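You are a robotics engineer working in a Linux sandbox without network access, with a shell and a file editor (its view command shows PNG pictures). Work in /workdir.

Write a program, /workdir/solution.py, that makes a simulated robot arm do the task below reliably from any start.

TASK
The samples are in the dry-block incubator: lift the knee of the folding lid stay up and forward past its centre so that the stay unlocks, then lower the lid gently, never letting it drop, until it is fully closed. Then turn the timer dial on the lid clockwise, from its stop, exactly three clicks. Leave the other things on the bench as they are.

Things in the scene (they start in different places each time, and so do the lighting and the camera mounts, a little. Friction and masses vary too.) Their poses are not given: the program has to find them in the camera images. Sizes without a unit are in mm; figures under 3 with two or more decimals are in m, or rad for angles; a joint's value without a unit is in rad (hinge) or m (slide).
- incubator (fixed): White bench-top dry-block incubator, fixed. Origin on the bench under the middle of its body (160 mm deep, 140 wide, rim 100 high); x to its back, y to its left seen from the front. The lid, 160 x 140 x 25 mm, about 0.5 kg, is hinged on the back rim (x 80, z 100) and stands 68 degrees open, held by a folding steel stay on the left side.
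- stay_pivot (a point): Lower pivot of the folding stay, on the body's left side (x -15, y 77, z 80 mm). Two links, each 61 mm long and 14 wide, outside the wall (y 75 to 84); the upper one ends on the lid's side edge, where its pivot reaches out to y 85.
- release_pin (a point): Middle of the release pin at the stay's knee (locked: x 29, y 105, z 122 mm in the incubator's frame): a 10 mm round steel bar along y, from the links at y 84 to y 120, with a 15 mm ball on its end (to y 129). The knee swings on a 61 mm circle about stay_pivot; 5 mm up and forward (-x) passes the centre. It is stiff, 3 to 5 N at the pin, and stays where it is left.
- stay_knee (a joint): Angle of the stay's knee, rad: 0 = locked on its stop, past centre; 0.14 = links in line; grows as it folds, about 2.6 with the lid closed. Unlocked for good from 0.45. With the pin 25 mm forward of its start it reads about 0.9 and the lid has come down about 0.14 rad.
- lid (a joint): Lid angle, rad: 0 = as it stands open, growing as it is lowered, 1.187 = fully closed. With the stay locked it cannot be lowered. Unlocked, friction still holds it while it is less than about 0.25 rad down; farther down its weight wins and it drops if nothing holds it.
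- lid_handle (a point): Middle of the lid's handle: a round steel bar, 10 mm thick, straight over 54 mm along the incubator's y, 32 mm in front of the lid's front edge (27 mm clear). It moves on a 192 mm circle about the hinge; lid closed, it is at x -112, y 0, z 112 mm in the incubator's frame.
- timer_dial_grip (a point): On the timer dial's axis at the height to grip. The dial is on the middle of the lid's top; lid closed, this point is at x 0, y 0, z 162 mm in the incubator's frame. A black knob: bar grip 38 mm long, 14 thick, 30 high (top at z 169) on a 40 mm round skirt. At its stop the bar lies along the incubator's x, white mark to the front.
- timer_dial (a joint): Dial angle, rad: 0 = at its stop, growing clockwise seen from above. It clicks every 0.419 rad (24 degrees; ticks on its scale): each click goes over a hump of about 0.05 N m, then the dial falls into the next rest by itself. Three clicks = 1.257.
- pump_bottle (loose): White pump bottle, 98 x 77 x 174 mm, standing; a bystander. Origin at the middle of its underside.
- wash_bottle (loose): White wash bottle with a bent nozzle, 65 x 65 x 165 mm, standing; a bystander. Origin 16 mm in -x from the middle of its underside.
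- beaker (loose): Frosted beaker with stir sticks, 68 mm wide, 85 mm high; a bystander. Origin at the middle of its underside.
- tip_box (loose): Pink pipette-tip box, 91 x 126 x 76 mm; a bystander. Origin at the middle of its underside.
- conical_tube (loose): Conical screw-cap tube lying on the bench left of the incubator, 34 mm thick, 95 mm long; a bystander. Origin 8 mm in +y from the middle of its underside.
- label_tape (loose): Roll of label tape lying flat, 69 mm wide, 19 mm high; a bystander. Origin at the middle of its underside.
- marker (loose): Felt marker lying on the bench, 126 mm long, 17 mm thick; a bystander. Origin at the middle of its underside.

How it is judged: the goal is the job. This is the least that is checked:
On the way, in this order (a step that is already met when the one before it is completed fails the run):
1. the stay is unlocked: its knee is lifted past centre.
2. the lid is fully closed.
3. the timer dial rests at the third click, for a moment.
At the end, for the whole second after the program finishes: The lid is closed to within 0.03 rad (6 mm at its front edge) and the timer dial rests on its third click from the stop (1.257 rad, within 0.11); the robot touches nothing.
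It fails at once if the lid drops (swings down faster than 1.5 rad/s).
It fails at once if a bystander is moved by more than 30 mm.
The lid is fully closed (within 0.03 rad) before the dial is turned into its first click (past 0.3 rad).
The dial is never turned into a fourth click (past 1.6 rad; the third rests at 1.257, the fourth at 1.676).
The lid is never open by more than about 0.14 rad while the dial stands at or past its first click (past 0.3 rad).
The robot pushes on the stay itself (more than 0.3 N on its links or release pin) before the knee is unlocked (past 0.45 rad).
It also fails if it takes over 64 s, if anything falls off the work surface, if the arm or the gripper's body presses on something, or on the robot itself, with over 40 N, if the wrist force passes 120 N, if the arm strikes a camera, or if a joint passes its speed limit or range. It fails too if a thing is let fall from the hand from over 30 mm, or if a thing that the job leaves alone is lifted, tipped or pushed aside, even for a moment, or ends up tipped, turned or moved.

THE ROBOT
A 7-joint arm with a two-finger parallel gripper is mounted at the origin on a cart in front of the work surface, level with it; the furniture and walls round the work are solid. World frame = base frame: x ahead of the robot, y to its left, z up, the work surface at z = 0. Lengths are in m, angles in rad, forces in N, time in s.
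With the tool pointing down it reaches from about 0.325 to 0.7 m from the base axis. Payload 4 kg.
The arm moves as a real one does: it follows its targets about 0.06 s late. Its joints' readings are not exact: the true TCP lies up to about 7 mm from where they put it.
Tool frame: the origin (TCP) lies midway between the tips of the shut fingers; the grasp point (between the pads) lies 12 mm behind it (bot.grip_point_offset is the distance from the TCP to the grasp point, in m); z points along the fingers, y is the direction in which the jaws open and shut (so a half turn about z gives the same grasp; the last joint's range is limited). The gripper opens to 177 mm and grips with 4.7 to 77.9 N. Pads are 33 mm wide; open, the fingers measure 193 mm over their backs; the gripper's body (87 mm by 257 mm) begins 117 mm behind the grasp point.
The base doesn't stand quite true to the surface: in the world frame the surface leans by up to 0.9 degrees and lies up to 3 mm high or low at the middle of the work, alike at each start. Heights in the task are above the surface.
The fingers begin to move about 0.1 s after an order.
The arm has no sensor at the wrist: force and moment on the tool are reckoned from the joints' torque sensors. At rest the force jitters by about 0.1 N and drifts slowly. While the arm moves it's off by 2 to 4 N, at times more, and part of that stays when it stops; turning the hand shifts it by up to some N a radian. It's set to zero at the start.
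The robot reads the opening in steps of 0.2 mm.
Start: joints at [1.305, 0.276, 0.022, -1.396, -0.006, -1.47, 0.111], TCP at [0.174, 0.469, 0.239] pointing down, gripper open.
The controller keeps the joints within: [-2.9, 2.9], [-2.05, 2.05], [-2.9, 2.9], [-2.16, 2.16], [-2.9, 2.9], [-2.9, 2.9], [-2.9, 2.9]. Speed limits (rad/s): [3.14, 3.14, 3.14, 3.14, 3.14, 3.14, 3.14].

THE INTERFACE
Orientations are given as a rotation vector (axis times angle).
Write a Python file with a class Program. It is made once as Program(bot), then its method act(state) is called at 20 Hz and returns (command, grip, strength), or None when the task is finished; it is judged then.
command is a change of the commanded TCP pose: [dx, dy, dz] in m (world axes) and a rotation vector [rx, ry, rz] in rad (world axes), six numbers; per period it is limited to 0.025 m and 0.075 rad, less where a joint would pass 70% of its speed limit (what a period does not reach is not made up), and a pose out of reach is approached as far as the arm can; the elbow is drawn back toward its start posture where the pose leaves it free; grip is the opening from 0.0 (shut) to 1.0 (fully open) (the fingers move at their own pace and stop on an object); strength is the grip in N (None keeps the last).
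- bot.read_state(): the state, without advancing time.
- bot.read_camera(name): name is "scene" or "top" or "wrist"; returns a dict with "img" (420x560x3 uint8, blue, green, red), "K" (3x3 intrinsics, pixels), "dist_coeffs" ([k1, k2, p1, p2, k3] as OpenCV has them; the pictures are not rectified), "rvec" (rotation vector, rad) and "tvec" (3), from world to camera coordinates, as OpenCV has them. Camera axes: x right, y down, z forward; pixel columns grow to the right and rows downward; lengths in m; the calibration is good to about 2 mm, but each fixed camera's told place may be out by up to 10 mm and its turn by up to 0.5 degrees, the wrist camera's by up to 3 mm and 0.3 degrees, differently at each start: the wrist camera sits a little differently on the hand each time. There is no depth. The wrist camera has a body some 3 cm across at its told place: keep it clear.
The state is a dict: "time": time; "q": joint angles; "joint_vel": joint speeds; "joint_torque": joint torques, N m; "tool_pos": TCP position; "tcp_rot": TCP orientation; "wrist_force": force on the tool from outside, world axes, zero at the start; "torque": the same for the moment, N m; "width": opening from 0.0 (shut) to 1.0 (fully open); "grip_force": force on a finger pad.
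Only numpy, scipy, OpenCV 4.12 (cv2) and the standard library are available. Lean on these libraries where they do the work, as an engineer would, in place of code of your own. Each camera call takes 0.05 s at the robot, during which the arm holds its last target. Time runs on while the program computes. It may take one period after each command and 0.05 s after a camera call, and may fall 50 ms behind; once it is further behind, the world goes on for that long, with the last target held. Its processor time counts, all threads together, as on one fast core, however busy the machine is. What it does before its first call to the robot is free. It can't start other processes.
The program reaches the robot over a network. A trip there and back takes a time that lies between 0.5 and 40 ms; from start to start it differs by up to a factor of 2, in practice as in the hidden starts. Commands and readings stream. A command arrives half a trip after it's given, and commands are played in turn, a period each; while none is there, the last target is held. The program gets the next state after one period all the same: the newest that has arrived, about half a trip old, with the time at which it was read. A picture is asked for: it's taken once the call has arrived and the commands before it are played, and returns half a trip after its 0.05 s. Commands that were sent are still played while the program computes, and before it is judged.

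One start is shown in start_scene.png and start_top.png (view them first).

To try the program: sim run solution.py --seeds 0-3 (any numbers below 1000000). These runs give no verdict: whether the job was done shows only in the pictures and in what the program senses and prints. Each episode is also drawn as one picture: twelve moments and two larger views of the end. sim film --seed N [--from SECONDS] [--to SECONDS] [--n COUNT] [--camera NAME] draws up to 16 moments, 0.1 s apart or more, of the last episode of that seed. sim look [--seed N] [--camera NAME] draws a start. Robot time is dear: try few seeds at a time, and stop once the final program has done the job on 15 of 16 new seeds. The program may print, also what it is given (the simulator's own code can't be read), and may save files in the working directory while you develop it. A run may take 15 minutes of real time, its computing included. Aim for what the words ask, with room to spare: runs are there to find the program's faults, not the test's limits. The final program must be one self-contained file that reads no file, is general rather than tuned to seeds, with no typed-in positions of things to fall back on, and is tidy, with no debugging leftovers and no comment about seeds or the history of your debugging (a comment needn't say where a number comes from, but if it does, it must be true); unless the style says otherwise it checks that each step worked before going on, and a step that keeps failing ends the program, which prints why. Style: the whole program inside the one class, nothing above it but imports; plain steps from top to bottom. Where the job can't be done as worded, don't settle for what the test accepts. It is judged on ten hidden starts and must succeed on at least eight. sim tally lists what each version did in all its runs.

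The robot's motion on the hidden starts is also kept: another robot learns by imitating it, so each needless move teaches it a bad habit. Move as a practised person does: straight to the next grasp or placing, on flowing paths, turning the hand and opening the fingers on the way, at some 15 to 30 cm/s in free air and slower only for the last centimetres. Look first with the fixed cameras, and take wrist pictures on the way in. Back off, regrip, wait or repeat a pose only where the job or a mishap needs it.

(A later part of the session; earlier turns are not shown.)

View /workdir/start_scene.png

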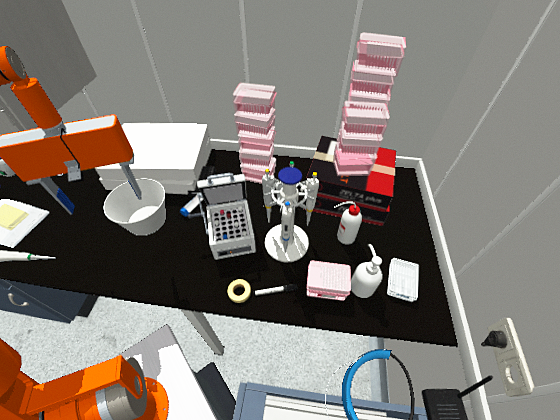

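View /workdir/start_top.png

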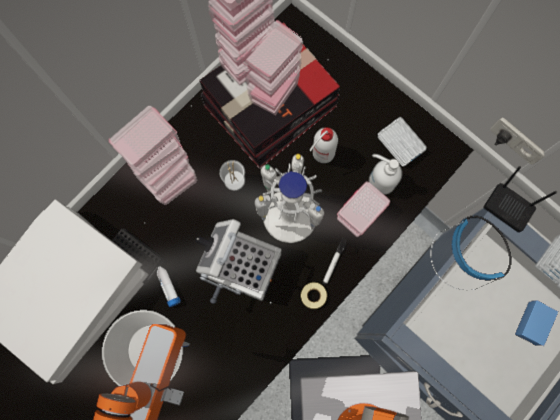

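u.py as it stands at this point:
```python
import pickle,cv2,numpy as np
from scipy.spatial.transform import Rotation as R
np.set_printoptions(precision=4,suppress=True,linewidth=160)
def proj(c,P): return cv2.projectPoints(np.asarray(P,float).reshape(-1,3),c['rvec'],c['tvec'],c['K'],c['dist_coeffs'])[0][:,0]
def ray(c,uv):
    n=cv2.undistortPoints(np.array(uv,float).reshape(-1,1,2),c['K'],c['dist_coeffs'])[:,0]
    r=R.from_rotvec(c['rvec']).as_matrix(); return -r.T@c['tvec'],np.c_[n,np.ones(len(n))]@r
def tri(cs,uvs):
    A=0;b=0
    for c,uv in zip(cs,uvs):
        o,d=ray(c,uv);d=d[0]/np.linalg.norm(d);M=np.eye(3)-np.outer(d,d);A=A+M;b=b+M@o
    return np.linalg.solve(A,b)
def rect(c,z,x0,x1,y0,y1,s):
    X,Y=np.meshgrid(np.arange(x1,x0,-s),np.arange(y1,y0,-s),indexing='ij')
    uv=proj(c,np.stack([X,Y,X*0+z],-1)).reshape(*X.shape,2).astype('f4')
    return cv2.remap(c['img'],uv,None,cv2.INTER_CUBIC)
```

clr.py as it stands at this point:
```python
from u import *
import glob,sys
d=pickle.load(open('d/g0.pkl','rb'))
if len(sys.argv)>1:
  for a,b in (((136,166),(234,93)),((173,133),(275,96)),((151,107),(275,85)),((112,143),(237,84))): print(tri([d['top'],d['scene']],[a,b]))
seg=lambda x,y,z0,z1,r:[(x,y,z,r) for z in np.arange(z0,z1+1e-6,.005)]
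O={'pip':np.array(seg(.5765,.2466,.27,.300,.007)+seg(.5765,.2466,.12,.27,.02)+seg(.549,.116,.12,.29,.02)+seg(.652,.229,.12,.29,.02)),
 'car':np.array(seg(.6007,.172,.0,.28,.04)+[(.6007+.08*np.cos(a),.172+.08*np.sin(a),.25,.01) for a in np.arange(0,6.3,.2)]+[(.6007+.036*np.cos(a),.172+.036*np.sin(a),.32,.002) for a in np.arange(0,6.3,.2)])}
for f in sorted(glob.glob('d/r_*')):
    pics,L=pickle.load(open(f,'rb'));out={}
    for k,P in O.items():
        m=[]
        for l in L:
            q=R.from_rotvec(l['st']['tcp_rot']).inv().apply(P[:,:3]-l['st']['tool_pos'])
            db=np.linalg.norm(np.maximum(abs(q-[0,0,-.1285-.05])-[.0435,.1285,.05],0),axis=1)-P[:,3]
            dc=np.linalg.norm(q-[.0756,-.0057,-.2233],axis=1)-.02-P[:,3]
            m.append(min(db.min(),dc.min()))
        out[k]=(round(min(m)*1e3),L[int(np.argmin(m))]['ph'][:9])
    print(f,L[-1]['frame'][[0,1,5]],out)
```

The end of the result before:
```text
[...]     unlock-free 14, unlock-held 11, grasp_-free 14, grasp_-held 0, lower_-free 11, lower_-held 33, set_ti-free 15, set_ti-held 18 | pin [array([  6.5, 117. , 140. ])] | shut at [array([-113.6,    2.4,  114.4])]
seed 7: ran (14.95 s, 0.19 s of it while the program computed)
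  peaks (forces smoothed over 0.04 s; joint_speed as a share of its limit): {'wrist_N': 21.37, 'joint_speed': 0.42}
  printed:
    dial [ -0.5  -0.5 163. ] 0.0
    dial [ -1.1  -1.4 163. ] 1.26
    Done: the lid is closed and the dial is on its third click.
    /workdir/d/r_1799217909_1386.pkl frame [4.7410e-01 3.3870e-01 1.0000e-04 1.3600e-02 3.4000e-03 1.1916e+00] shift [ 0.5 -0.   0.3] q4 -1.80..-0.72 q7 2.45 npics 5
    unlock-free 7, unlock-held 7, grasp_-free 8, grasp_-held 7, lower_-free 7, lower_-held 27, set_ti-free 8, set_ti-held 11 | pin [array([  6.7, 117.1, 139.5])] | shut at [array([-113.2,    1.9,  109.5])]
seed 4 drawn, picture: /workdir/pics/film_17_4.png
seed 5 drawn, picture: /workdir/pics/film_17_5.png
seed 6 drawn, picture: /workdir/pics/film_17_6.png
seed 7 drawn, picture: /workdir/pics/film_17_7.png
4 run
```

```bash
cd /workdir; cat > an.py <<'E'
from u import *
import glob,sys
from scipy.ndimage import median_filter
for f in sorted(glob.glob('d/r_*'))[-int(sys.argv[1]):]:
    pics,L=pickle.load(open(f,'rb'))
    t=np.array([l['st']['time'] for l in L]);F=np.array([l['f'] for l in L]);ph=[l['ph'] for l in L]
    mv=np.array([p.endswith('move') for p in ph]);dev=np.linalg.norm(F-median_filter(F,(21,1),mode='nearest'),axis=1)
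    free=np.array([l['st']['grip_force']==0 for l in L])
    mp=np.array([l['mp'] for l in L]);C=np.array([l['cmd'] for l in L[:-1]])
    held=[i for i,p in enumerate(ph) if p.startswith('lower') and L[i]['st']['grip_force']>1]
    ang=np.arctan2(mp[held,2]-.1,.08-mp[held,0]);rate=np.abs(ang[2:]-ang[:-2])/.1
    i=[i for i,p in enumerate(ph) if p=='set_timer'];b=F[i[0]-4:i[0]-1].mean(0)
    print(f[2:],'t0 %.2f'%t[0],'gaps',[(round(t[k],1).item(),round(t[k+1]-t[k],2).item()) for k in np.where(np.diff(t)>.09)[0]],'move dev %.1f'%dev[mv&free].max(),'padF in move %.1f'%max(l['st']['grip_force'] for l,m in zip(L,mv) if m),'lidrate %.2f'%rate.max(),'dialF',(F[i]-b).min(0).round(0),(F[i]-b).max(0).round(0),'cmd %.3f %.3f'%(np.linalg.norm(C[:,:3],axis=1).max(),np.linalg.norm(C[:,3:],axis=1).max()))
E
python3 an.py 4; python3 clr.py | tail -4; sim film --seed 4 --from 2.8 --to 10 --n 16 --camera wrist
```

```text
r_1799217908_523.pkl t0 0.00 gaps [(0.0, 0.52), (2.2, 0.1), (10.3, 0.1)] move dev 4.2 padF in move 0.0 lidrate 0.73 dialF [-3. -3.  1.] [2. 3. 6.] cmd 0.014 0.069
r_1799217909_1386.pkl t0 0.00 gaps [(0.0, 0.35), (2.1, 0.1), (10.2, 0.1)] move dev 4.9 padF in move 0.0 lidrate 0.72 dialF [-5. -1.  1.] [-1.  5.  6.] cmd 0.014 0.068
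r_1799217909_935.pkl t0 0.00 gaps [(0.0, 0.39), (2.0, 0.1), (9.9, 0.1)] move dev 4.1 padF in move 0.0 lidrate 0.73 dialF [-4. -3. -2.] [1. 1. 5.] cmd 0.014 0.069
r_1799217910_1456.pkl t0 0.00 gaps [(0.0, 0.38), (2.2, 0.1), (10.2, 0.11)] move dev 5.1 padF in move 0.0 lidrate 0.73 dialF [-3. -4. -0.] [0. 4. 5.] cmd 0.014 0.069
d/r_1799217908_523.pkl [0.4507 0.3197 1.2809] {'pip': (63, 'set_timer'), 'car': (72, 'set_timer')}
d/r_1799217909_1386.pkl [0.4741 0.3387 1.1916] {'pip': (73, 'set_timer'), 'car': (65, 'set_timer')}
d/r_1799217909_935.pkl [0.4707 0.3113 1.2443] {'pip': (50, 'set_timer'), 'car': (53, 'set_timer')}
d/r_1799217910_1456.pkl [0.4914 0.3199 1.1432] {'pip': (51, 'set_timer'), 'car': (47, 'set_timer')}
picture: /workdir/pics/part_0_4.png
```

View /workdir/pics/part_0_4.png

```bash
cd /workdir; cat solution.py
```

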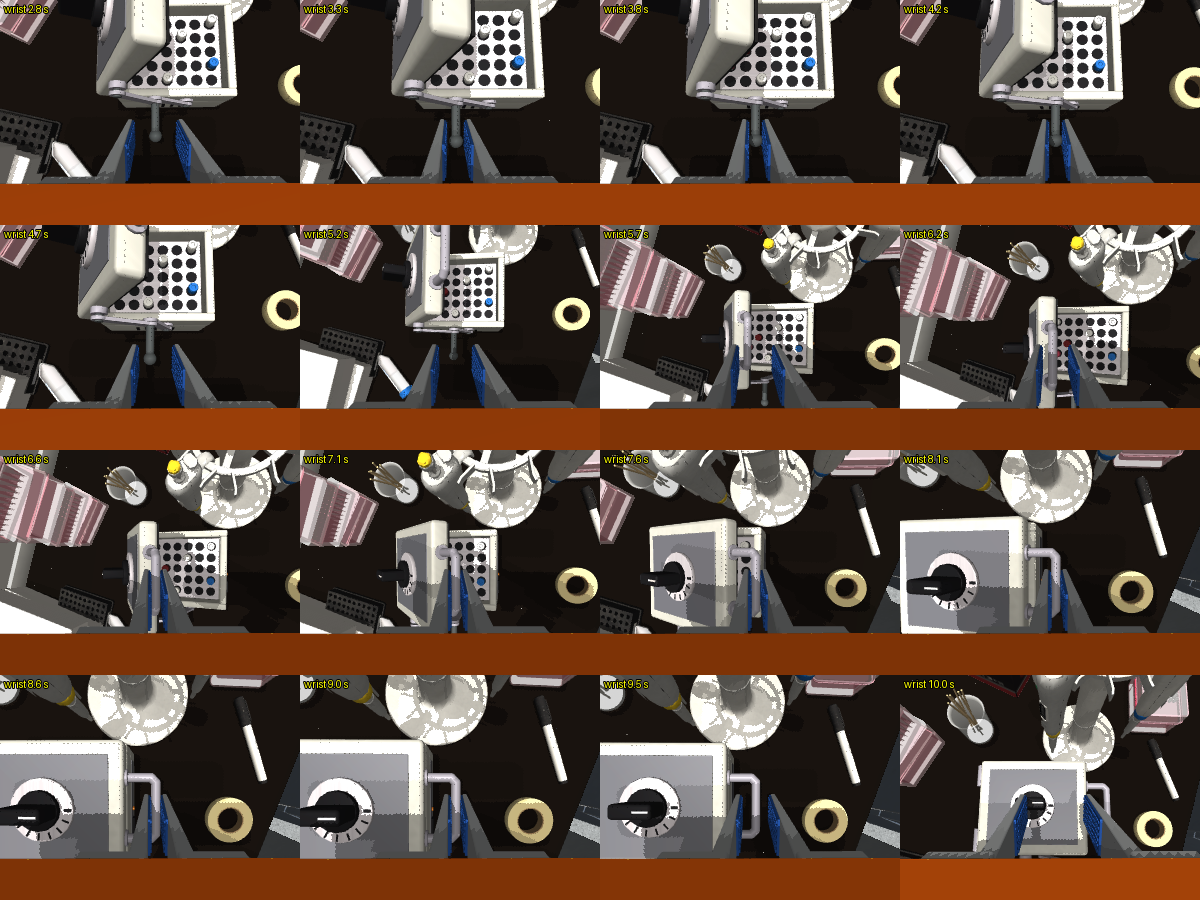

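```text
import cv2
import numpy as np
from scipy.interpolate import BPoly
from scipy.optimize import brentq, least_squares
from scipy.spatial.transform import Rotation, Slerp


class Program:
    """Unlock the lid stay, lower the lid, turn the timer dial three clicks.

    Points are in the incubator's frame (m) unless called world. The jaws open along the
    incubator's x for all three grasps, and the hand leans to its left, which keeps the wide
    gripper body away from the open lid and from the tall things on its right.
    """

    DT = 0.05
    TRIES = 3
    FULL_OPENING = 0.177
    PAD_CENTRE = np.array([0.0021, 0.0, -0.0496])  # tool frame, as the wrist camera sees it

    WELL_PITCH = 0.021
    BLOCK_TOP = 0.079
    WELLS = np.array([(0.021 * (i - 2.5), 0.021 * (j - 2), 0.079)
                      for i in range(6) for j in range(5)])
    CELL, HALF = 0.004, 28  # top view: size of a cell, half the templates' width in cells
    YAWS = np.radians(np.arange(-180, 180, 4))

    STAY_PIVOT = np.array([-0.015, 0.118, 0.080])  # y: where the pin is held, by its ball
    LINK = 0.061
    LINK_LOCKED = np.arctan2(0.042, 0.044)  # slope of the lower link
    LINK_UNLOCKED = np.arccos(0.021 / 0.061)  # pin 23 mm forward
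    HINGE = np.array([0.080, 0.0, 0.100])
    HANDLE = np.array([-0.112, 0.0, 0.112])  # lid closed
    LID_CLOSED = 1.187
    LID_UNLOCKED = 0.12
    DIAL = np.array([0.0, 0.0, 0.163])
    DIAL_TOP = 0.169
    CLICK = 0.419

    PIN_SIZE = (0.008, 0.017)  # range of the opening when the thing is held
    HANDLE_SIZE = (0.007, 0.013)
    DIAL_SIZE = (0.034, 0.042)

    class Failure(Exception):
        pass

    def __init__(self, bot):
        cv2.setNumThreads(1)
        self.bot = bot
        self.state = None
        self.opening, self.strength = self.FULL_OPENING, 15.0
        self.speed = 0.0
        self.views = [self.templates(yaw) for yaw in self.YAWS]
        self.commands = self.job()

    def act(self, state):
        self.state = state
        try:
            return next(self.commands, None)
        except self.Failure as why:
            print(f"Stopped: {why}")
            return None

    # ---------------------------------------------------------------- the job

    def job(self):
        self.calibrate_wrist_camera()
        self.find_incubator()
        self.point, self.turn = self.measured_pose()
        self.anchor()
        yield from self.unlock_stay()
        yield from self.grasp_handle()
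        yield from self.lower_lid()
        yield from self.set_timer()
        print("Done: the lid is closed and the dial is on its third click.")

    def unlock_stay(self):
        """Pinch the release pin by its ball and carry it up and forward along its circle."""
        slope, hand = self.LINK_LOCKED, self.hand(lean=20)
        view = self.pin_at(slope) + (-0.012, 0.028, 0.085)
        self.opening = 0.045
        yield from self.move([view + (-0.005, 0.03, 0.035), view], hand, end_speed=0.08)
        for attempt in range(self.TRIES):
            if attempt:
                yield from self.release(0.045)
                yield from self.move([view + attempt * np.array([-0.02, 0, 0.015])], hand)
            if not self.refine_incubator():
                trouble = "the wrist camera cannot make out the incubator's wells"
                continue

            pin = self.pin_at(slope)
            yield from self.move([pin + (0, 0.012, 0.035), pin], hand, speed=0.17)
            self.opening = 0.0
            yield from self.wait(0.2)  # the arm settles while the fingers start to close
            self.anchor()
            if not (yield from self.grasp(self.PIN_SIZE, 15)):
                trouble = "the fingers missed the release pin"
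                continue

            # The arm yields to the stiff knee, so carry on until the pin itself has arrived.
            goal = self.pin_at(self.LINK_UNLOCKED)[0]
            for slope in [*self.ramp(slope, self.LINK_UNLOCKED, 0.7, end_rate=0.4),
                          *self.creep(self.LINK_UNLOCKED, 0.25, 0.4)]:
                yield from self.step(self.pin_at(slope), hand)
                if not self.holds(self.PIN_SIZE):
                    break
                if self.measured_pose()[0][0] < goal + 0.002:
                    yield from self.release(0.036)
                    return
            slope = min(slope, self.LINK_UNLOCKED)
            trouble = "the stay's knee did not come past its centre"
        raise self.Failure(trouble)

    def grasp_handle(self):
        """Swing up over the lid's corner and down onto the handle; friction holds the lid."""
        handle, hand = self.handle_pose(self.LID_UNLOCKED)
        above = handle + hand.apply([0, 0, -0.075])
        yield from self.move([self.point + (0, 0.03, 0.10), handle + (-0.02, 0.13, 0.07),
                              above + (0, -0.01, 0), handle], hand)
        for attempt in range(self.TRIES):
            if attempt:
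                yield from self.release(0.036 + 0.008 * attempt)
                yield from self.move([above], hand)
                self.refine_incubator()
                yield from self.move([handle], hand, speed=0.15)
            if (yield from self.grasp(self.HANDLE_SIZE, 15)):
                return
        raise self.Failure("the fingers missed the lid's handle")

    def lower_lid(self):
        """Carry the handle round the hinge, and let go only once the lid bears on the rim."""
        nearly, rate = self.LID_CLOSED - 0.03, 0.08
        lifts = []
        for lid in self.ramp(self.LID_UNLOCKED, nearly, 2.2, end_rate=rate):
            yield from self.step(*self.handle_pose(lid))
            lifts.append(self.force()[2])
            if not self.holds(self.HANDLE_SIZE):
                raise self.Failure("the lid's handle slipped out of the fingers")
        carrying = np.median(lifts[-7:])
        for lid in self.creep(nearly, 0.09, rate):
            yield from self.step(*self.handle_pose(lid))
            lifts.append(self.force()[2])
            if min(lifts[-2:]) > carrying + 5:
                yield from self.release(0.028)
                return
        raise self.Failure("the lid did not come to bear on the rim")

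    def set_timer(self):
        """Pinch the dial's bar by its ends, turn it, lift off and read the result."""
        goal = 3 * self.CLICK
        view = self.DIAL + (0, 0.012, 0.04)
        yield from self.move([self.point + (0, 0.01, 0.09), view + (-0.03, 0, 0.02), view],
                             self.hand(lean=25), end_speed=0.06, opening=0.062)
        centre, angle = yield from self.read_dial()
        for _ in range(self.TRIES):
            start = self.CLICK * round(angle / self.CLICK)
            yield from self.move([centre], self.hand(lean=25, clockwise=start), speed=0.11)
            if (yield from self.grasp(self.DIAL_SIZE, 10)):
                for turned in self.ramp(start, goal, 1.6):
                    yield from self.step(centre, self.hand(lean=25, clockwise=turned))
                yield from self.wait(0.1)
            yield from self.release(0.062)
            yield from self.move([centre + self.turn.apply([0, 0, -0.05])], self.turn, speed=0.17)
            centre, angle = yield from self.read_dial()
            if abs(angle - goal) < 0.08:
                return
            if angle > goal + self.CLICK / 2:
                raise self.Failure("the dial went past its third click")
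        raise self.Failure(f"the dial stays at {angle:.2f} rad instead of its third click")

    # ---------------------------------------------------------------- geometry

    @staticmethod
    def hand(lean, forward=0.0, clockwise=0.0):
        """Hand pointing down, leaning left (degrees), then tipped forward and turned (rad)."""
        down = Rotation.from_matrix([[0, -1, 0], [-1, 0, 0], [0, 0, -1]])
        return Rotation.from_euler("xyz", [-np.radians(lean), -forward, -clockwise]) * down

    def pin_at(self, slope):
        return self.STAY_PIVOT + self.LINK * np.array([np.cos(slope), 0, np.sin(slope)])

    def handle_pose(self, lid):
        """Grasp point and hand at a lid angle; the hand straightens as the lid comes down."""
        still_open = self.LID_CLOSED - lid
        point = self.HINGE + Rotation.from_euler("y", still_open).apply(self.HANDLE - self.HINGE)
        return point, self.hand(lean=10, forward=0.3 * still_open)

    @staticmethod
    def transform(pose, points):
        """Apply a pose (position, rotation vector) to points."""
        return pose[:3] + Rotation.from_rotvec(pose[3:]).apply(points)

    def measured_pose(self):
        """Grasp point and hand orientation, by the joints' readings."""
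        to_frame = Rotation.from_rotvec(self.frame[3:]).inv()
        turn = to_frame * Rotation.from_rotvec(self.state["tcp_rot"])
        tcp = to_frame.apply(self.state["tool_pos"] - self.frame[:3])
        return tcp - turn.apply([0, 0, self.bot.grip_point_offset]), turn

    def force(self):
        return Rotation.from_rotvec(self.frame[3:]).inv().apply(self.state["wrist_force"])

    # ---------------------------------------------------------------- motion

    def anchor(self):
        """Commands are relative: count them from where the resting arm is read to be."""
        self.tcp = np.array(self.state["tool_pos"])
        self.tcp_turn = Rotation.from_rotvec(self.state["tcp_rot"])

    def step(self, point, turn):
        """Command one period. The frame in use glides toward the one last seen."""
        if np.linalg.norm(self.force()) > 45:
            raise self.Failure("the hand is pressing hard on something")
        self.speed = np.linalg.norm(point - self.point) / self.DT
        self.point, self.turn = point, turn
        self.frame = self.frame + 0.25 * (self.seen - self.frame)
        tcp = self.transform(self.frame, point + turn.apply([0, 0, self.bot.grip_point_offset]))
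        tcp_turn = Rotation.from_rotvec(self.frame[3:]) * turn
        command = np.r_[tcp - self.tcp, (tcp_turn * self.tcp_turn.inv()).as_rotvec()]
        self.tcp, self.tcp_turn = tcp, tcp_turn
        yield command, self.opening / self.FULL_OPENING, self.strength

    def wait(self, seconds):
        for _ in range(round(seconds / self.DT)):
            yield from self.step(self.point, self.turn)

    def ramp(self, start, end, seconds, start_rate=0.0, end_rate=0.0):
        """One value per period, running smoothly from start to end."""
        count = int(np.ceil(seconds / self.DT))
        seconds = count * self.DT
        curve = BPoly.from_derivatives([0, seconds], [[start, start_rate], [end, end_rate]])
        return curve(np.linspace(0, seconds, count + 1)[1:])

    def creep(self, start, span, rate):
        """One value per period, going on from start at a steady rate."""
        return np.arange(start, start + span, rate * self.DT)[1:]

    def move(self, controls, turn, speed=0.28, end_speed=0.0, opening=None):
        """Follow a Bezier curve from here, turning the hand on the way; speed is the peak."""
        curve = BPoly(np.array([self.point, *controls])[:, None], [0, 1])
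        u = np.linspace(0, 1, 100)
        arc = np.r_[0, np.cumsum(np.linalg.norm(np.diff(curve(u), axis=0), axis=1))]
        angle = (turn * self.turn.inv()).magnitude()
        seconds = max(1.5 * arc[-1] / speed, 1.5 * angle / 1.4, 0.4)
        along = self.ramp(0, arc[-1], seconds, self.speed, end_speed)
        turns = Slerp([0, 1], Rotation.concatenate([self.turn, turn]))
        for distance, share in zip(along, self.ramp(0, 1, seconds).clip(0, 1)):
            if opening is not None and share > 0.3:
                self.opening = opening
            yield from self.step(curve(np.interp(distance, arc, u)), turns(share))

    def width(self):
        return self.state["width"] * self.FULL_OPENING

    def holds(self, size):
        return size[0] < self.width() < size[1] and self.state["grip_force"] > 0.4 * self.strength

    def grasp(self, size, strength):
        self.opening, self.strength = 0.0, strength
        for _ in range(20):
            yield from self.wait(self.DT)
            if self.holds(size):
                return True
        return False

    def release(self, opening):
        self.opening = opening
        for _ in range(30):
            yield from self.wait(self.DT)
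            if self.width() > opening - 0.008:
                return
        raise self.Failure("the fingers did not open")

    # ---------------------------------------------------------------- vision

    @staticmethod
    def project(camera, world):
        pixels, _ = cv2.projectPoints(world.reshape(-1, 3), camera["rvec"], camera["tvec"],
                                      camera["K"], camera["dist_coeffs"])
        return pixels.reshape(*world.shape[:-1], 2)

    @staticmethod
    def hit_plane(camera, pixels, pose, height):
        """Where the pixels' rays meet the plane z = height of a pose, in that pose's frame."""
        rays = cv2.undistortPoints(np.array(pixels, float).reshape(-1, 1, 2),
                                   camera["K"], camera["dist_coeffs"])[:, 0]
        to_world = Rotation.from_rotvec(camera["rvec"]).inv()
        to_pose = Rotation.from_rotvec(pose[3:]).inv()
        eye = to_pose.apply(-to_world.apply(camera["tvec"]) - pose[:3])
        rays = (to_pose * to_world).apply(np.c_[rays, np.ones(len(rays))])
        return eye + rays * (height - eye[2]) / rays[:, 2:]

    def calibrate_wrist_camera(self):
        """Measure how far the camera sits from its told place, by the open fingers' blue pads."""
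        camera = self.bot.read_camera("wrist")
        blue, _, red = cv2.split(camera["img"].astype(np.float32))
        mask = (blue - red > 0.42 * blue + 6).astype(np.uint8)
        outlines, _ = cv2.findContours(mask, cv2.RETR_EXTERNAL, cv2.CHAIN_APPROX_SIMPLE)
        pads = [cv2.moments(cv2.convexHull(o)) for o in sorted(outlines, key=cv2.contourArea)[-2:]]
        if len(pads) < 2 or pads[0]["m00"] < 3000:
            raise self.Failure("the wrist camera does not see both finger pads")
        pixels = [(m["m10"] / m["m00"], m["m01"] / m["m00"]) for m in pads]
        tool = np.r_[self.state["tool_pos"], self.state["tcp_rot"]]
        depth = brentq(lambda z: np.ptp(self.hit_plane(camera, pixels, tool, z)[:, 1])
                       - self.width(), -0.2, 0.5)
        shift = self.PAD_CENTRE - self.hit_plane(camera, pixels, tool, depth).mean(axis=0)
        if np.linalg.norm(shift) > 0.01:
            raise self.Failure("the finger pads are not where the wrist camera should see them")
        to_camera = Rotation.from_rotvec(camera["rvec"]) * Rotation.from_rotvec(tool[3:])
        self.camera_shift = to_camera.apply(shift)

    def wrist_picture(self):
        camera = self.bot.read_camera("wrist")
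        return dict(camera, tvec=camera["tvec"] - self.camera_shift)

    def templates(self, yaw):
        """What the top camera should see at a yaw: the wells, and the body against the bench."""
        y, x = np.mgrid[-self.HALF:self.HALF + 1, -self.HALF:self.HALF + 1] * self.CELL
        x, y = x * np.cos(yaw) + y * np.sin(yaw), y * np.cos(yaw) - x * np.sin(yaw)
        block = (abs(x + 0.0105) < 0.0525) & (abs(y) < 0.0525)  # the lid hides the back row
        body = (x > -0.08) & (x < 0.1) & (abs(y) < 0.07)
        rim = body & ~block
        bench = (x > -0.095) & (x < 0.08) & (abs(y) < 0.085) & ~body
        wave = 2 * np.pi / self.WELL_PITCH
        wells = (np.cos(wave * x) - np.cos(wave * y)) * block
        return np.float32([wells / abs(wells).sum(), rim / rim.sum() - bench / bench.sum()])

    def find_incubator(self):
        """Rough pose from the top camera: a lattice of dark wells in a bright body."""
        camera = self.bot.read_camera("top")
        y, x = np.mgrid[-0.8:0.8:self.CELL, -0.1:0.85:self.CELL]
        plane = np.dstack([x, y, np.full_like(x, self.BLOCK_TOP)])
        pixels = cv2.resize(self.project(camera, plane[::8, ::8]), None, fx=8, fy=8)
        pixels = pixels[4:, 4:].astype(np.float32)
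        light = np.log(camera["img"].max(axis=2) + np.float32(25))
        light = cv2.remap(light, pixels, None, cv2.INTER_LINEAR, borderValue=float(light.mean()))
        detail = light - cv2.GaussianBlur(light, None, 1.5)

        def match(image, template):
            return cv2.matchTemplate(image, template, cv2.TM_CCORR).clip(0)

        # The lattice repeats every quarter turn; the outline then tells front from back.
        quarter = self.views[:len(self.views) // 4:2]
        lattice = np.max([match(detail, wells) for wells, _ in quarter], axis=0)
        row, col = np.maximum(np.array(np.unravel_index(lattice.argmax(), lattice.shape)) - 12, 0)
        near = np.s_[row:row + 2 * self.HALF + 24, col:col + 2 * self.HALF + 24]
        score = np.array([match(detail[near], wells) * match(light[near], outline)
                          for wells, outline in self.views])
        if score.max() < 0.04:
            raise self.Failure("the top camera does not show the open incubator")
        k, i, j = np.unravel_index(score.argmax(), score.shape)
        at = (row + i + self.HALF, col + j + self.HALF)
        self.frame = self.seen = np.array([x[at], y[at], 0, 0, 0, self.YAWS[k]])

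    def refine_incubator(self):
        """Fit the incubator's pose to the wells in a wrist picture. True if the fit is good."""
        camera = self.wrist_picture()
        light = camera["img"].max(axis=2)
        around = cv2.morphologyEx(light, cv2.MORPH_CLOSE, np.ones((25, 25), np.uint8))
        dark = ((light < around // 2) & (around > 40)).astype(np.uint8)
        pixels = []
        for outline in cv2.findContours(dark, cv2.RETR_LIST, cv2.CHAIN_APPROX_NONE)[0]:
            area = cv2.contourArea(outline)
            if 90 < area < 400:
                centre, (short, long), _ = cv2.fitEllipse(outline)
                if area > 0.95 * np.pi * short * long / 4 and short > 0.7 * long:
                    pixels.append(centre)
        if len(pixels) < 10:
            return False

        # Try each spot as each well. Ties go to the front left, where no well can be hidden.
        spots = self.hit_plane(camera, pixels, self.seen, self.BLOCK_TOP)
        offsets = (spots[:, None] - self.WELLS)[..., :2]
        shifts = offsets[np.linalg.norm(offsets, axis=2) < 0.04]
        if len(shifts) == 0:
            return False
        gaps = np.linalg.norm(offsets - shifts[:, None, None], axis=3)
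        best = np.argmax((gaps.min(axis=2) < 0.007).sum(axis=1) + 5 * shifts @ (1, -1))
        matched = gaps[best].min(axis=1) < 0.007
        wells, pixels = self.WELLS[gaps[best].argmin(axis=1)[matched]], np.array(pixels)[matched]

        def misfit(pose):
            error = self.project(camera, self.transform(pose, wells)) - pixels
            lean = Rotation.from_rotvec(pose[3:]).apply([0, 0, 1])[:2]
            return np.r_[error.ravel(), 15 * lean]

        fit = least_squares(misfit, self.seen, loss="soft_l1", f_scale=0.3, x_scale="jac", max_nfev=25)
        good = np.linalg.norm(fit.fun[:-2].reshape(-1, 2), axis=1) < 0.8
        if good.sum() < 10 or np.ptp(wells[good, 1]) < 3.5 * self.WELL_PITCH:
            return False
        self.seen = fit.x
        return True

    def read_dial(self):
        """The dial's grip point and angle, by the white mark on top of its black bar."""
        cell, play = 0.0005, 16  # the axis is looked for up to `play` cells from its place
        bar = np.zeros((23, 73), np.float32)  # centred on the axis, the mark toward -x
        bar[9:14, 1:31] = 1
        bar = cv2.GaussianBlur(bar, None, 1)
        size = np.array(bar.shape[::-1]) + 2 * play
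        corners = np.float32([(0, 0), (1, 0), (1, 1), (0, 1)] * (size - 1))
        outline = np.c_[(corners - size // 2) * cell, np.full(4, self.DIAL_TOP)]
        angles = np.arange(-1, 27) * self.CLICK / 6
        for _ in range(self.TRIES):
            camera = self.wrist_picture()
            light = camera["img"].min(axis=2)
            scores = []
            for angle in angles:
                world = self.transform(self.frame, Rotation.from_euler("z", -angle).apply(outline))
                warp = cv2.getPerspectiveTransform(np.float32(self.project(camera, world)), corners)
                strip = np.float32(cv2.warpPerspective(light, warp, tuple(size)))
                scores.append(cv2.matchTemplate(strip, bar, cv2.TM_CCOEFF_NORMED))
            k, row, col = np.unravel_index(np.argmax(scores), np.shape(scores))
            if scores[k][row, col] > 0.7:
                offset = cell * np.array([col - play, row - play, 0])
                return self.DIAL + Rotation.from_euler("z", -angles[k]).apply(offset), angles[k]
            yield from self.move([self.point + (0, 0, 0.015)], self.turn)
        raise self.Failure("the dial is not to be seen where the closed lid should put it")
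```

```bash
cd /workdir; python3 - <<'E'
s=open('solution.py').read()
s=s.replace('''    WELLS = np.array([(0.021 * (i - 2.5), 0.021 * (j - 2), 0.079)
                      for i in range(6) for j in range(5)])
''','''    WELLS = np.mgrid[-2.5:3, -2:3, 0:1].reshape(3, -1).T * WELL_PITCH + (0, 0, BLOCK_TOP)
''')
s=s.replace('''        """Measure how far the camera sits from its told place, by the open fingers' blue pads."""
''','''        """Measure how far the camera sits from its told place, by the open fingers' blue pads.

        If the pads are not seen clearly, the told place stands.
        """
''')
s=s.replace('''            raise self.Failure("the wrist camera does not see both finger pads")
''','''            return
''')
s=s.replace('''        if np.linalg.norm(shift) > 0.01:
            raise self.Failure("the finger pads are not where the wrist camera should see them")
        to_camera = Rotation.from_rotvec(camera["rvec"]) * Rotation.from_rotvec(tool[3:])
        self.camera_shift = to_camera.apply(shift)
''','''        if np.linalg.norm(shift) < 0.007:
            to_camera = Rotation.from_rotvec(camera["rvec"]) * Rotation.from_rotvec(tool[3:])
            self.camera_shift = to_camera.apply(shift)
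''')
s=s.replace('''        self.speed = 0.0
''','''        self.speed = 0.0
        self.camera_shift = np.zeros(3)
''')
s=s.replace("LID_UNLOCKED = 0.12","LID_UNLOCKED = 0.115  # lid angle with the pin there")
s=s.replace('''    LID_CLOSED = 1.187
    LID_UNLOCKED = 0.115  # lid angle with the pin there
''','''    LID_CLOSED = 1.187
''').replace('''# pin 23 mm forward
''','''# pin 23 mm forward
    LID_UNLOCKED = 0.115  # lid angle with the pin there
''')
s=s.replace('''        pixels = cv2.resize(self.project(camera, plane[::8, ::8]), None, fx=8, fy=8)
        pixels = pixels[4:, 4:].astype(np.float32)
''','''        sparse = np.float32(self.project(camera, plane[::8, ::8]))
        pixels = cv2.resize(sparse, None, fx=8, fy=8)[4:, 4:]
''')
s=s.replace('''        # Try each spot as each well. Ties go to the front left, where no well can be hidden.
''','''        # Try each spot as each well. In a tie, the spots are the front left wells: it is the
        # back and the right that the lid or the picture's edge can hide.
''')
s=s.replace('''        fit = least_squares(misfit, self.seen, loss="soft_l1", f_scale=0.3, x_scale="jac", max_nfev=25)
''','''        fit = least_squares(misfit, self.seen, loss="soft_l1", f_scale=0.3, x_scale="jac",
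                            max_nfev=25)
''')
s=s.replace("15 * lean]","15 * lean]  # the bench is nearly level")
open('solution.py','w').write(s)
E
cat > t3.py <<'E'
from u import *
import glob
src=open('solution.py').read()
src=src.replace("        row, col = np.maximum(","        _l=lattice.copy();_i,_j=np.unravel_index(_l.argmax(),_l.shape);_l[max(_i-25,0):_i+25,max(_j-25,0):_j+25]=0;self.m1=_l.max()/lattice.max()\n        row, col = np.maximum(")
src=src.replace("        at = (row + i","        self.m2=score[abs(np.angle(np.exp(1j*(self.YAWS-self.YAWS[k]))))>.3].max()/score.max();self.sc=score.max()\n        at = (row + i")
src=src.replace("        self.seen = fit.x","        self.ng=good.sum();self.seen = fit.x")
ns={};exec(src,ns)
class B:
    grip_point_offset=.0115
    def read_camera(s,n): return s.c
b=B();p=ns['Program'](b);rng=np.random.default_rng(0)
for f in sorted(glob.glob('d/r_*')):
  pics,L=pickle.load(open(f,'rb'));true=L[-1]['frame'];o=[]
  for gain,off in ((1,0),(.55,0),(1.5,0),(1,35)):
    al=lambda c:dict(c,img=np.clip(c['img']*float(gain)+off+rng.normal(0,2,c['img'].shape),0,255).astype('u1'))
    b.c=al(pics[1][1]);p.find_incubator();e=np.linalg.norm((p.seen-true)[:2]);ey=(p.seen-true)[5]
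    b.c=al(pics[2][1]);p.camera_shift=pics[2][4];p.ng=0;p.refine_incubator()
    o.append('%.2f %.2f %.2f e%2.0f/%+.2f n%d %.1f'%(p.m1,p.m2,p.sc,e*1e3,ey,p.ng,np.linalg.norm((p.seen-true)[:3])*1e3))
  print(' | '.join(o))
E
python3 t3.py
cat solution.py wrap.py > dev.py; cat >> dev.py <<'E'

_B2=Program
class Program(_B2):
    n=dict(r=0,h=0,d=0)
    def refine_incubator(s):
        s.n['r']+=1; r=s.n['r']>1 and super().refine_incubator(); print('refine',r); return r
    def grasp(s,size,f):
        r=yield from super().grasp(size,f)
        if size==s.HANDLE_SIZE and not s.n['h']: s.n['h']=1; return False
        return r
    def ramp(s,a,b,*x,**k):
        if b==3*s.CLICK and not s.n['d']: s.n['d']=1; b=2*s.CLICK
        return super().ramp(a,b,*x,**k)
E
sim run dev.py --seeds 8-8
```

```text
0.32 0.45 0.23 e12/-0.00 n14 0.0 | 0.31 0.44 0.16 e12/-0.00 n14 0.2 | 0.34 0.49 0.22 e12/-0.00 n14 0.2 | 0.30 0.43 0.13 e12/-0.00 n15 1.2
0.45 0.48 0.16 e22/+0.01 n19 0.2 | 0.42 0.47 0.12 e22/+0.01 n19 0.1 | 0.54 0.62 0.13 e22/+0.01 n19 0.5 | 0.41 0.46 0.09 e22/+0.01 n20 0.2
0.33 0.33 0.24 e10/-0.02 n14 0.2 | 0.32 0.32 0.16 e10/-0.02 n14 0.2 | 0.33 0.35 0.29 e10/-0.02 n14 0.4 | 0.33 0.32 0.13 e10/-0.02 n14 0.7
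0.35 0.61 0.21 e 9/+0.02 n19 0.6 | 0.32 0.62 0.15 e 9/+0.02 n19 0.6 | 0.42 0.58 0.21 e 9/+0.02 n0 9.2 | 0.32 0.62 0.12 e 9/+0.02 n18 0.4
0.32 0.57 0.19 e12/-0.02 n19 0.1 | 0.30 0.58 0.14 e12/-0.02 n19 0.2 | 0.44 0.53 0.14 e12/-0.02 n19 0.4 | 0.29 0.58 0.12 e12/-0.02 n19 0.1
0.36 0.47 0.22 e11/-0.00 n19 0.0 | 0.36 0.47 0.15 e11/-0.00 n19 0.1 | 0.46 0.48 0.18 e11/-0.00 n19 0.5 | 0.34 0.47 0.13 e11/-0.00 n19 0.5
0.32 0.61 0.12 e16/+0.01 n19 0.1 | 0.30 0.60 0.09 e16/+0.01 n19 0.1 | 0.39 0.65 0.09 e16/+0.01 n19 0.2 | 0.30 0.61 0.08 e16/+0.01 n19 0.1
0.29 0.65 0.19 e11/-0.03 n19 0.1 | 0.28 0.65 0.13 e11/-0.03 n19 0.1 | 0.34 0.68 0.17 e11/-0.03 n19 0.3 | 0.27 0.65 0.11 e11/-0.03 n19 0.2
seed 8: ran (20.66 s, 0.39 s of it while the program computed)
  peaks (forces smoothed over 0.04 s; joint_speed as a share of its limit): {'wrist_N': 21.77, 'joint_speed': 0.44}
  printed:
    refine False
    refine True
    refine True
    dial [  2.   1. 163.] 0.0
    dial [  1.1   1.  163. ] 0.84
    dial [  0.8   0.8 163. ] 1.26
    Done: the lid is closed and the dial is on its third click.
    /workdir/d/r_1799218070_1012.pkl frame [ 0.4611  0.3373  0.0026  0.0077 -0.0204  1.3378] shift [ 0.7 -0.6  0.3] q4 -1.85..-0.94 q7 2.40 npics 7
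    unlock-free 3, unlock-held 11, grasp_-free 4, grasp_-held 11, lower_-free 2, lower_-held 23, set_ti-free 5, set_ti-held 11 | pin [array([  6.8, 116.7, 140.3])] | shut at [array([-112.1,    3. ,  116.2])]
seed 8 drawn, picture: /workdir/pics/film_18_8.png
1 run
```

```bash
cd /workdir; python3 - <<'E'
s=open('solution.py').read()
s=s.replace('''                self.refine_incubator()
''','')
a=s.index('    def refine_incubator');b=s.index('        if len(pixels) < 10')
s=s[:a]+'''    @staticmethod
    def round_spots(mask):
        """Centres of the well-sized round patches in a mask."""
        centres = []
        for outline in cv2.findContours(np.uint8(mask), cv2.RETR_LIST, cv2.CHAIN_APPROX_NONE)[0]:
            area = cv2.contourArea(outline)
            if 90 < area < 400 and len(outline) >= 5:
                centre, (short, long), _ = cv2.fitEllipse(outline)
                if area > 0.95 * np.pi * short * long / 4 and short > 0.7 * long:
                    centres.append(centre)
        return centres

    def refine_incubator(self):
        """Fit the incubator's pose to the wells in a wrist picture. True if the fit is good."""
        camera = self.wrist_picture()
        light = camera["img"].max(axis=2)
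        around = cv2.morphologyEx(light, cv2.MORPH_CLOSE, np.ones((25, 25), np.uint8))
        pixels = max((self.round_spots((light < share * around) & (around > 40))
                      for share in (0.5, 0.72)), key=len)  # glare makes the wells paler
'''+s[b:]
open('solution.py','w').write(s)
E
mv d/r_1799218070_1012.pkl d/fault.pkl; python3 t3.py | cut -d'|' -f1,3; sim run solution.py --seeds 100-103
```

```text
0.32 0.45 0.23 e12/-0.00 n14 0.2 | 0.34 0.49 0.22 e12/-0.00 n14 0.3 
0.45 0.48 0.16 e22/+0.01 n19 0.2 | 0.54 0.62 0.13 e22/+0.01 n19 0.7 
0.33 0.33 0.24 e10/-0.02 n14 0.2 | 0.33 0.35 0.29 e10/-0.02 n14 0.3 
0.35 0.61 0.21 e 9/+0.02 n19 0.6 | 0.42 0.58 0.21 e 9/+0.02 n19 0.4 
0.32 0.57 0.19 e12/-0.02 n19 0.1 | 0.44 0.53 0.14 e12/-0.02 n19 0.2 
0.36 0.47 0.22 e11/-0.00 n19 0.0 | 0.46 0.48 0.18 e11/-0.00 n19 0.5 
0.32 0.61 0.12 e16/+0.01 n19 0.1 | 0.39 0.65 0.09 e16/+0.01 n19 0.2 
0.29 0.65 0.19 e11/-0.03 n19 0.1 | 0.34 0.68 0.17 e11/-0.03 n19 0.4 
seed 100: ran (14.53 s, 0.17 s of it while the program computed)
  peaks (forces smoothed over 0.04 s; joint_speed as a share of its limit): {'wrist_N': 24.14, 'joint_speed': 0.45}
  printed:
    Done: the lid is closed and the dial is on its third click.
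seed 101: ran (14.87 s, 0.17 s of it while the program computed)
  peaks (forces smoothed over 0.04 s; joint_speed as a share of its limit): {'wrist_N': 21.76, 'joint_speed': 0.41}
  printed:
    Done: the lid is closed and the dial is on its third click.
seed 102: ran (14.57 s, 0.16 s of it while the program computed)
  peaks (forces smoothed over 0.04 s; joint_speed as a share of its limit): {'wrist_N': 22.49, 'joint_speed': 0.43}
  printed:
    Done: the lid is closed and the dial is on its third click.
seed 103: ran (14.82 s, 0.36 s of it while the program computed)
  peaks (forces smoothed over 0.04 s; joint_speed as a share of its limit): {'wrist_N': 20.19, 'joint_speed': 0.42}
  printed:
    Done: the lid is closed and the dial is on its third click.
seed 100 drawn, picture: /workdir/pics/film_22_100.png
seed 101 drawn, picture: /workdir/pics/film_22_101.png
seed 102 drawn, picture: /workdir/pics/film_22_102.png
seed 103 drawn, picture: /workdir/pics/film_22_103.png
4 run
```

```bash
cd /workdir; sim run solution.py --seeds 104-107 | grep -v -e drawn -e printed:; sim run solution.py --seeds 108-111| grep -v -e drawn -e printed:
```

```text
seed 104: ran (14.82 s, 0.36 s of it while the program computed)
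  peaks (forces smoothed over 0.04 s; joint_speed as a share of its limit): {'wrist_N': 19.33, 'joint_speed': 0.42}
    Done: the lid is closed and the dial is on its third click.
seed 105: ran (15.24 s, 0.33 s of it while the program computed)
  peaks (forces smoothed over 0.04 s; joint_speed as a share of its limit): {'wrist_N': 19.56, 'joint_speed': 0.42}
    Done: the lid is closed and the dial is on its third click.
seed 106: ran (15.19 s, 0.43 s of it while the program computed)
  peaks (forces smoothed over 0.04 s; joint_speed as a share of its limit): {'wrist_N': 19.94, 'joint_speed': 0.42}
    Done: the lid is closed and the dial is on its third click.
seed 107: ran (14.92 s, 0.22 s of it while the program computed)
  peaks (forces smoothed over 0.04 s; joint_speed as a share of its limit): {'wrist_N': 25.73, 'joint_speed': 0.44}
    Done: the lid is closed and the dial is on its third click.
4 run
seed 108: ran (14.67 s, 0.32 s of it while the program computed)
  peaks (forces smoothed over 0.04 s; joint_speed as a share of its limit): {'wrist_N': 23.24, 'joint_speed': 0.42}
    Done: the lid is closed and the dial is on its third click.
seed 109: ran (14.52 s, 0.16 s of it while the program computed)
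  peaks (forces smoothed over 0.04 s; joint_speed as a share of its limit): {'wrist_N': 18.62, 'joint_speed': 0.44}
    Done: the lid is closed and the dial is on its third click.
seed 110: ran (14.86 s, 0.35 s of it while the program computed)
  peaks (forces smoothed over 0.04 s; joint_speed as a share of its limit): {'wrist_N': 19.51, 'joint_speed': 0.43}
    Done: the lid is closed and the dial is on its third click.
seed 111: ran (14.67 s, 0.31 s of it while the program computed)
  peaks (forces smoothed over 0.04 s; joint_speed as a share of its limit): {'wrist_N': 20.9, 'joint_speed': 0.45}
    Done: the lid is closed and the dial is on its third click.
4 run
```

```bash
cd /workdir; sim run solution.py --seeds 112-115 | grep -v -e drawn -e printed:; sim tally; python3 - <<'E'
import cv2,glob,numpy as np
fs=[glob.glob(f'pics/film_*_{s}.png')[0] for s in range(100,116)]
im=[cv2.resize(cv2.imread(f)[740:1060,130:500],None,fx=1.2,fy=1.2) for f in fs]
cv2.imwrite('a.png',np.vstack([np.hstack(im[i:i+4]) for i in range(0,16,4)]))
E
sim film --seed 107 --from 7.8 --to 14 --n 16 --camera scene
```

View /workdir/a.png

```text
seed 112: ran (14.92 s, 0.31 s of it while the program computed)
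  peaks (forces smoothed over 0.04 s; joint_speed as a share of its limit): {'wrist_N': 21.87, 'joint_speed': 0.43}
    Done: the lid is closed and the dial is on its third click.
seed 113: ran (14.82 s, 0.16 s of it while the program computed)
  peaks (forces smoothed over 0.04 s; joint_speed as a share of its limit): {'wrist_N': 19.38, 'joint_speed': 0.44}
    Done: the lid is closed and the dial is on its third click.
seed 114: ran (14.91 s, 0.3 s of it while the program computed)
  peaks (forces smoothed over 0.04 s; joint_speed as a share of its limit): {'wrist_N': 22.18, 'joint_speed': 0.43}
    Done: the lid is closed and the dial is on its third click.
seed 115: ran (14.91 s, 0.25 s of it while the program computed)
  peaks (forces smoothed over 0.04 s; joint_speed as a share of its limit): {'wrist_N': 25.18, 'joint_speed': 0.44}
    Done: the lid is closed and the dial is on its third click.
4 run
version 1, grab.py: 8 runs, on seeds 0-7; peak wrist force 0 N, highest fall 0 mm, largest shift of a thing to be left alone 0 mm
version 2, explore.py: 1 runs, on seeds 0; peak wrist force 4 N, highest fall 0 mm, largest shift of a thing to be left alone 0 mm
version 3, dev.py: 1 runs, on seeds 0; peak wrist force 21 N, highest fall 0 mm, largest shift of a thing to be left alone 0 mm
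version 4, dev.py: 3 runs, on seeds 1-3; peak wrist force 33 N, highest fall 0 mm, largest shift of a thing to be left alone 0 mm
version 5, dev.py: 4 runs, on seeds 4-7; peak wrist force 22 N, highest fall 0 mm, largest shift of a thing to be left alone 0 mm
version 6, dev.py: 1 runs, on seeds 8; peak wrist force 22 N, highest fall 0 mm, largest shift of a thing to be left alone 0 mm
version 7, solution.py as it stands: 16 runs, on seeds 100-115; peak wrist force 26 N, highest fall 0 mm, largest shift of a thing to be left alone 0 mm
picture: /workdir/pics/part_1_107.png
```

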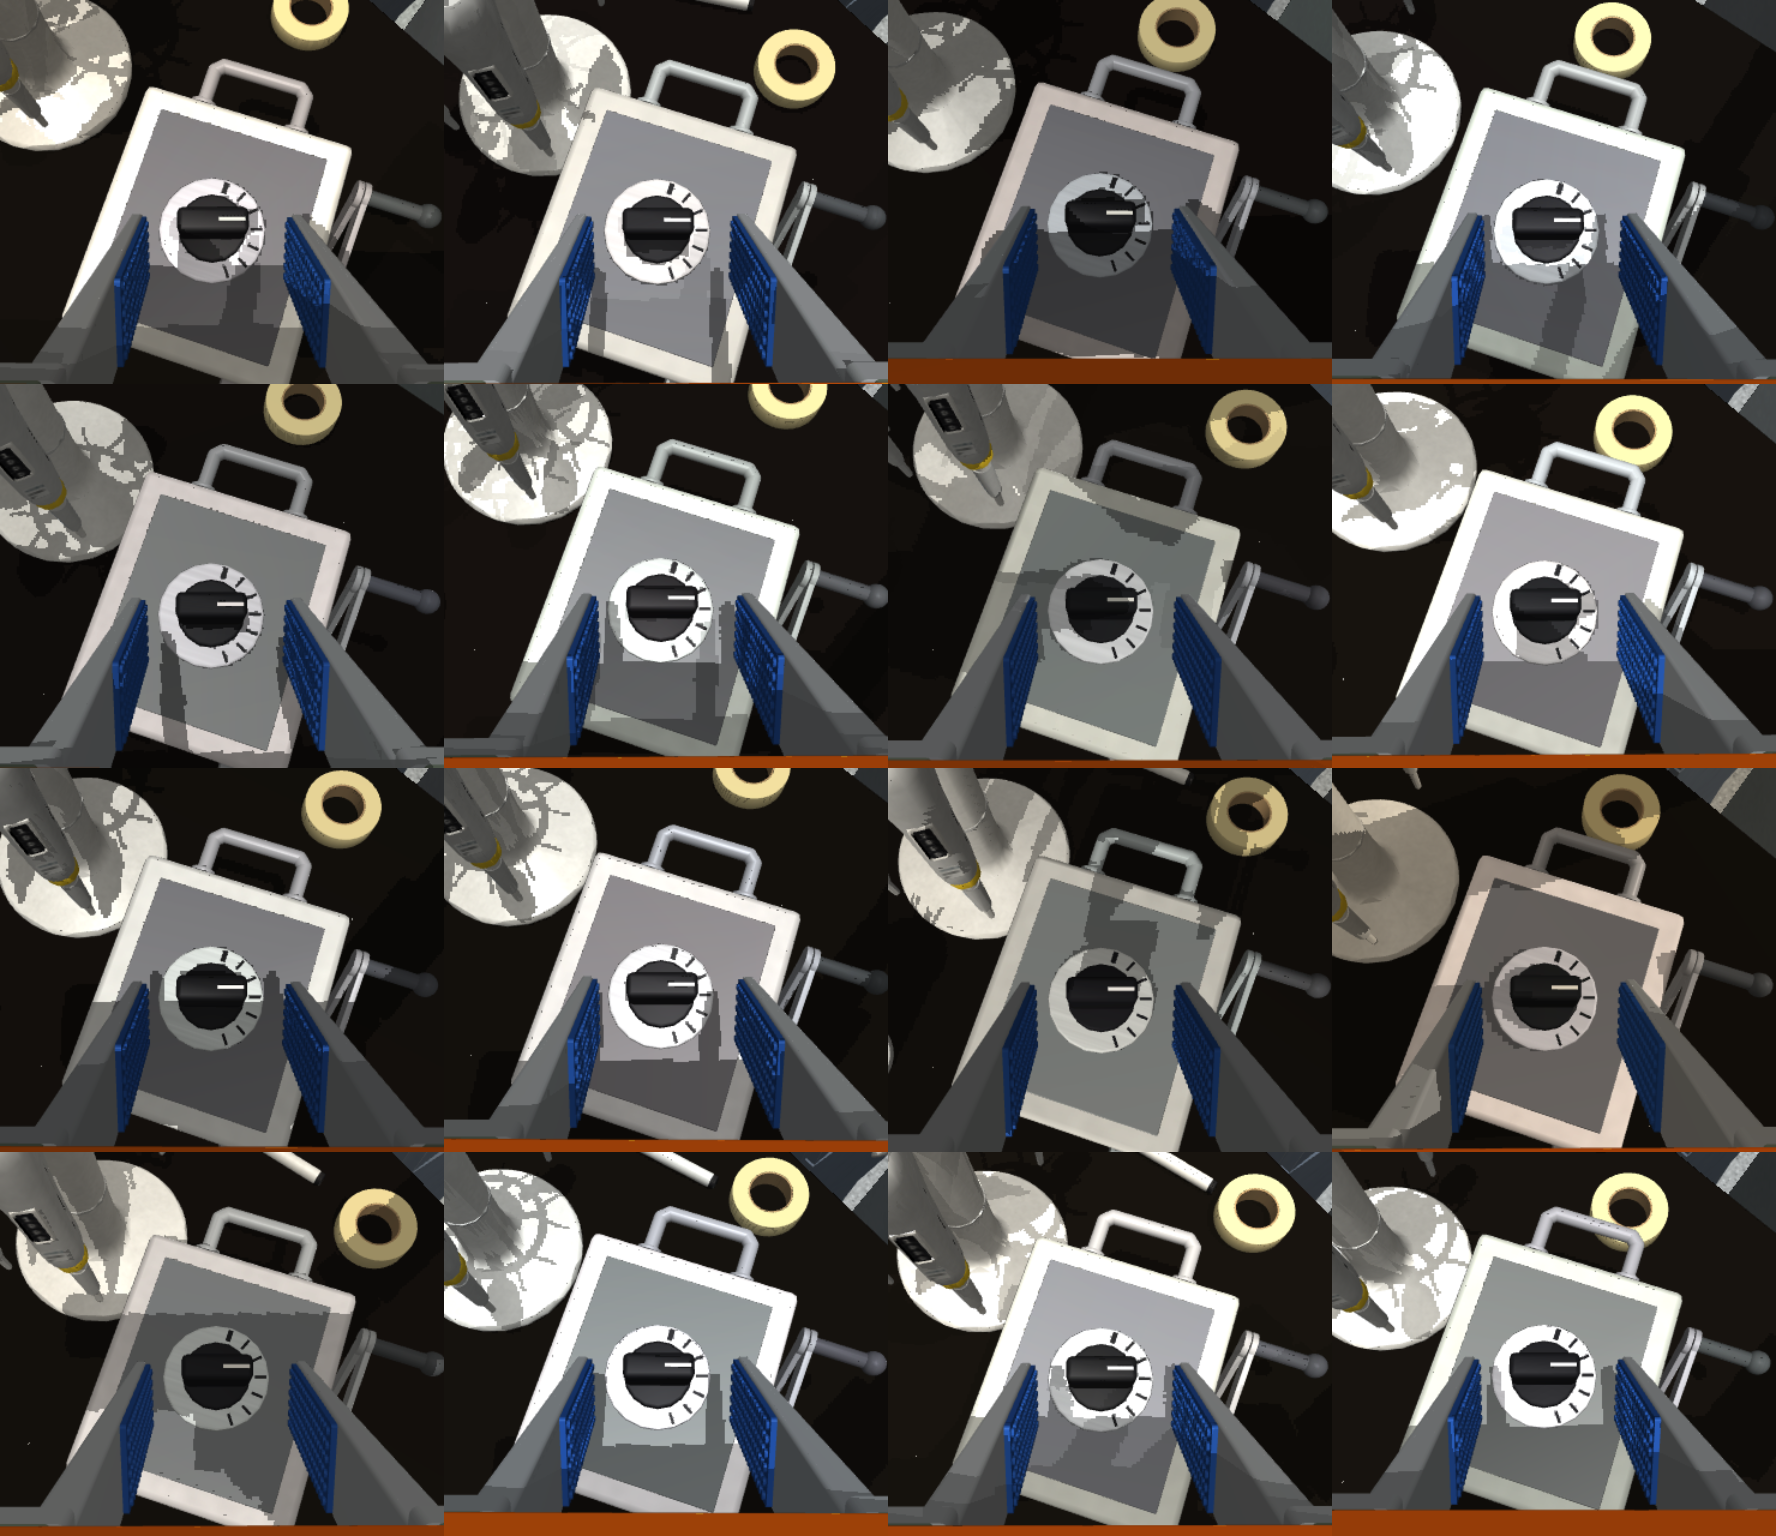

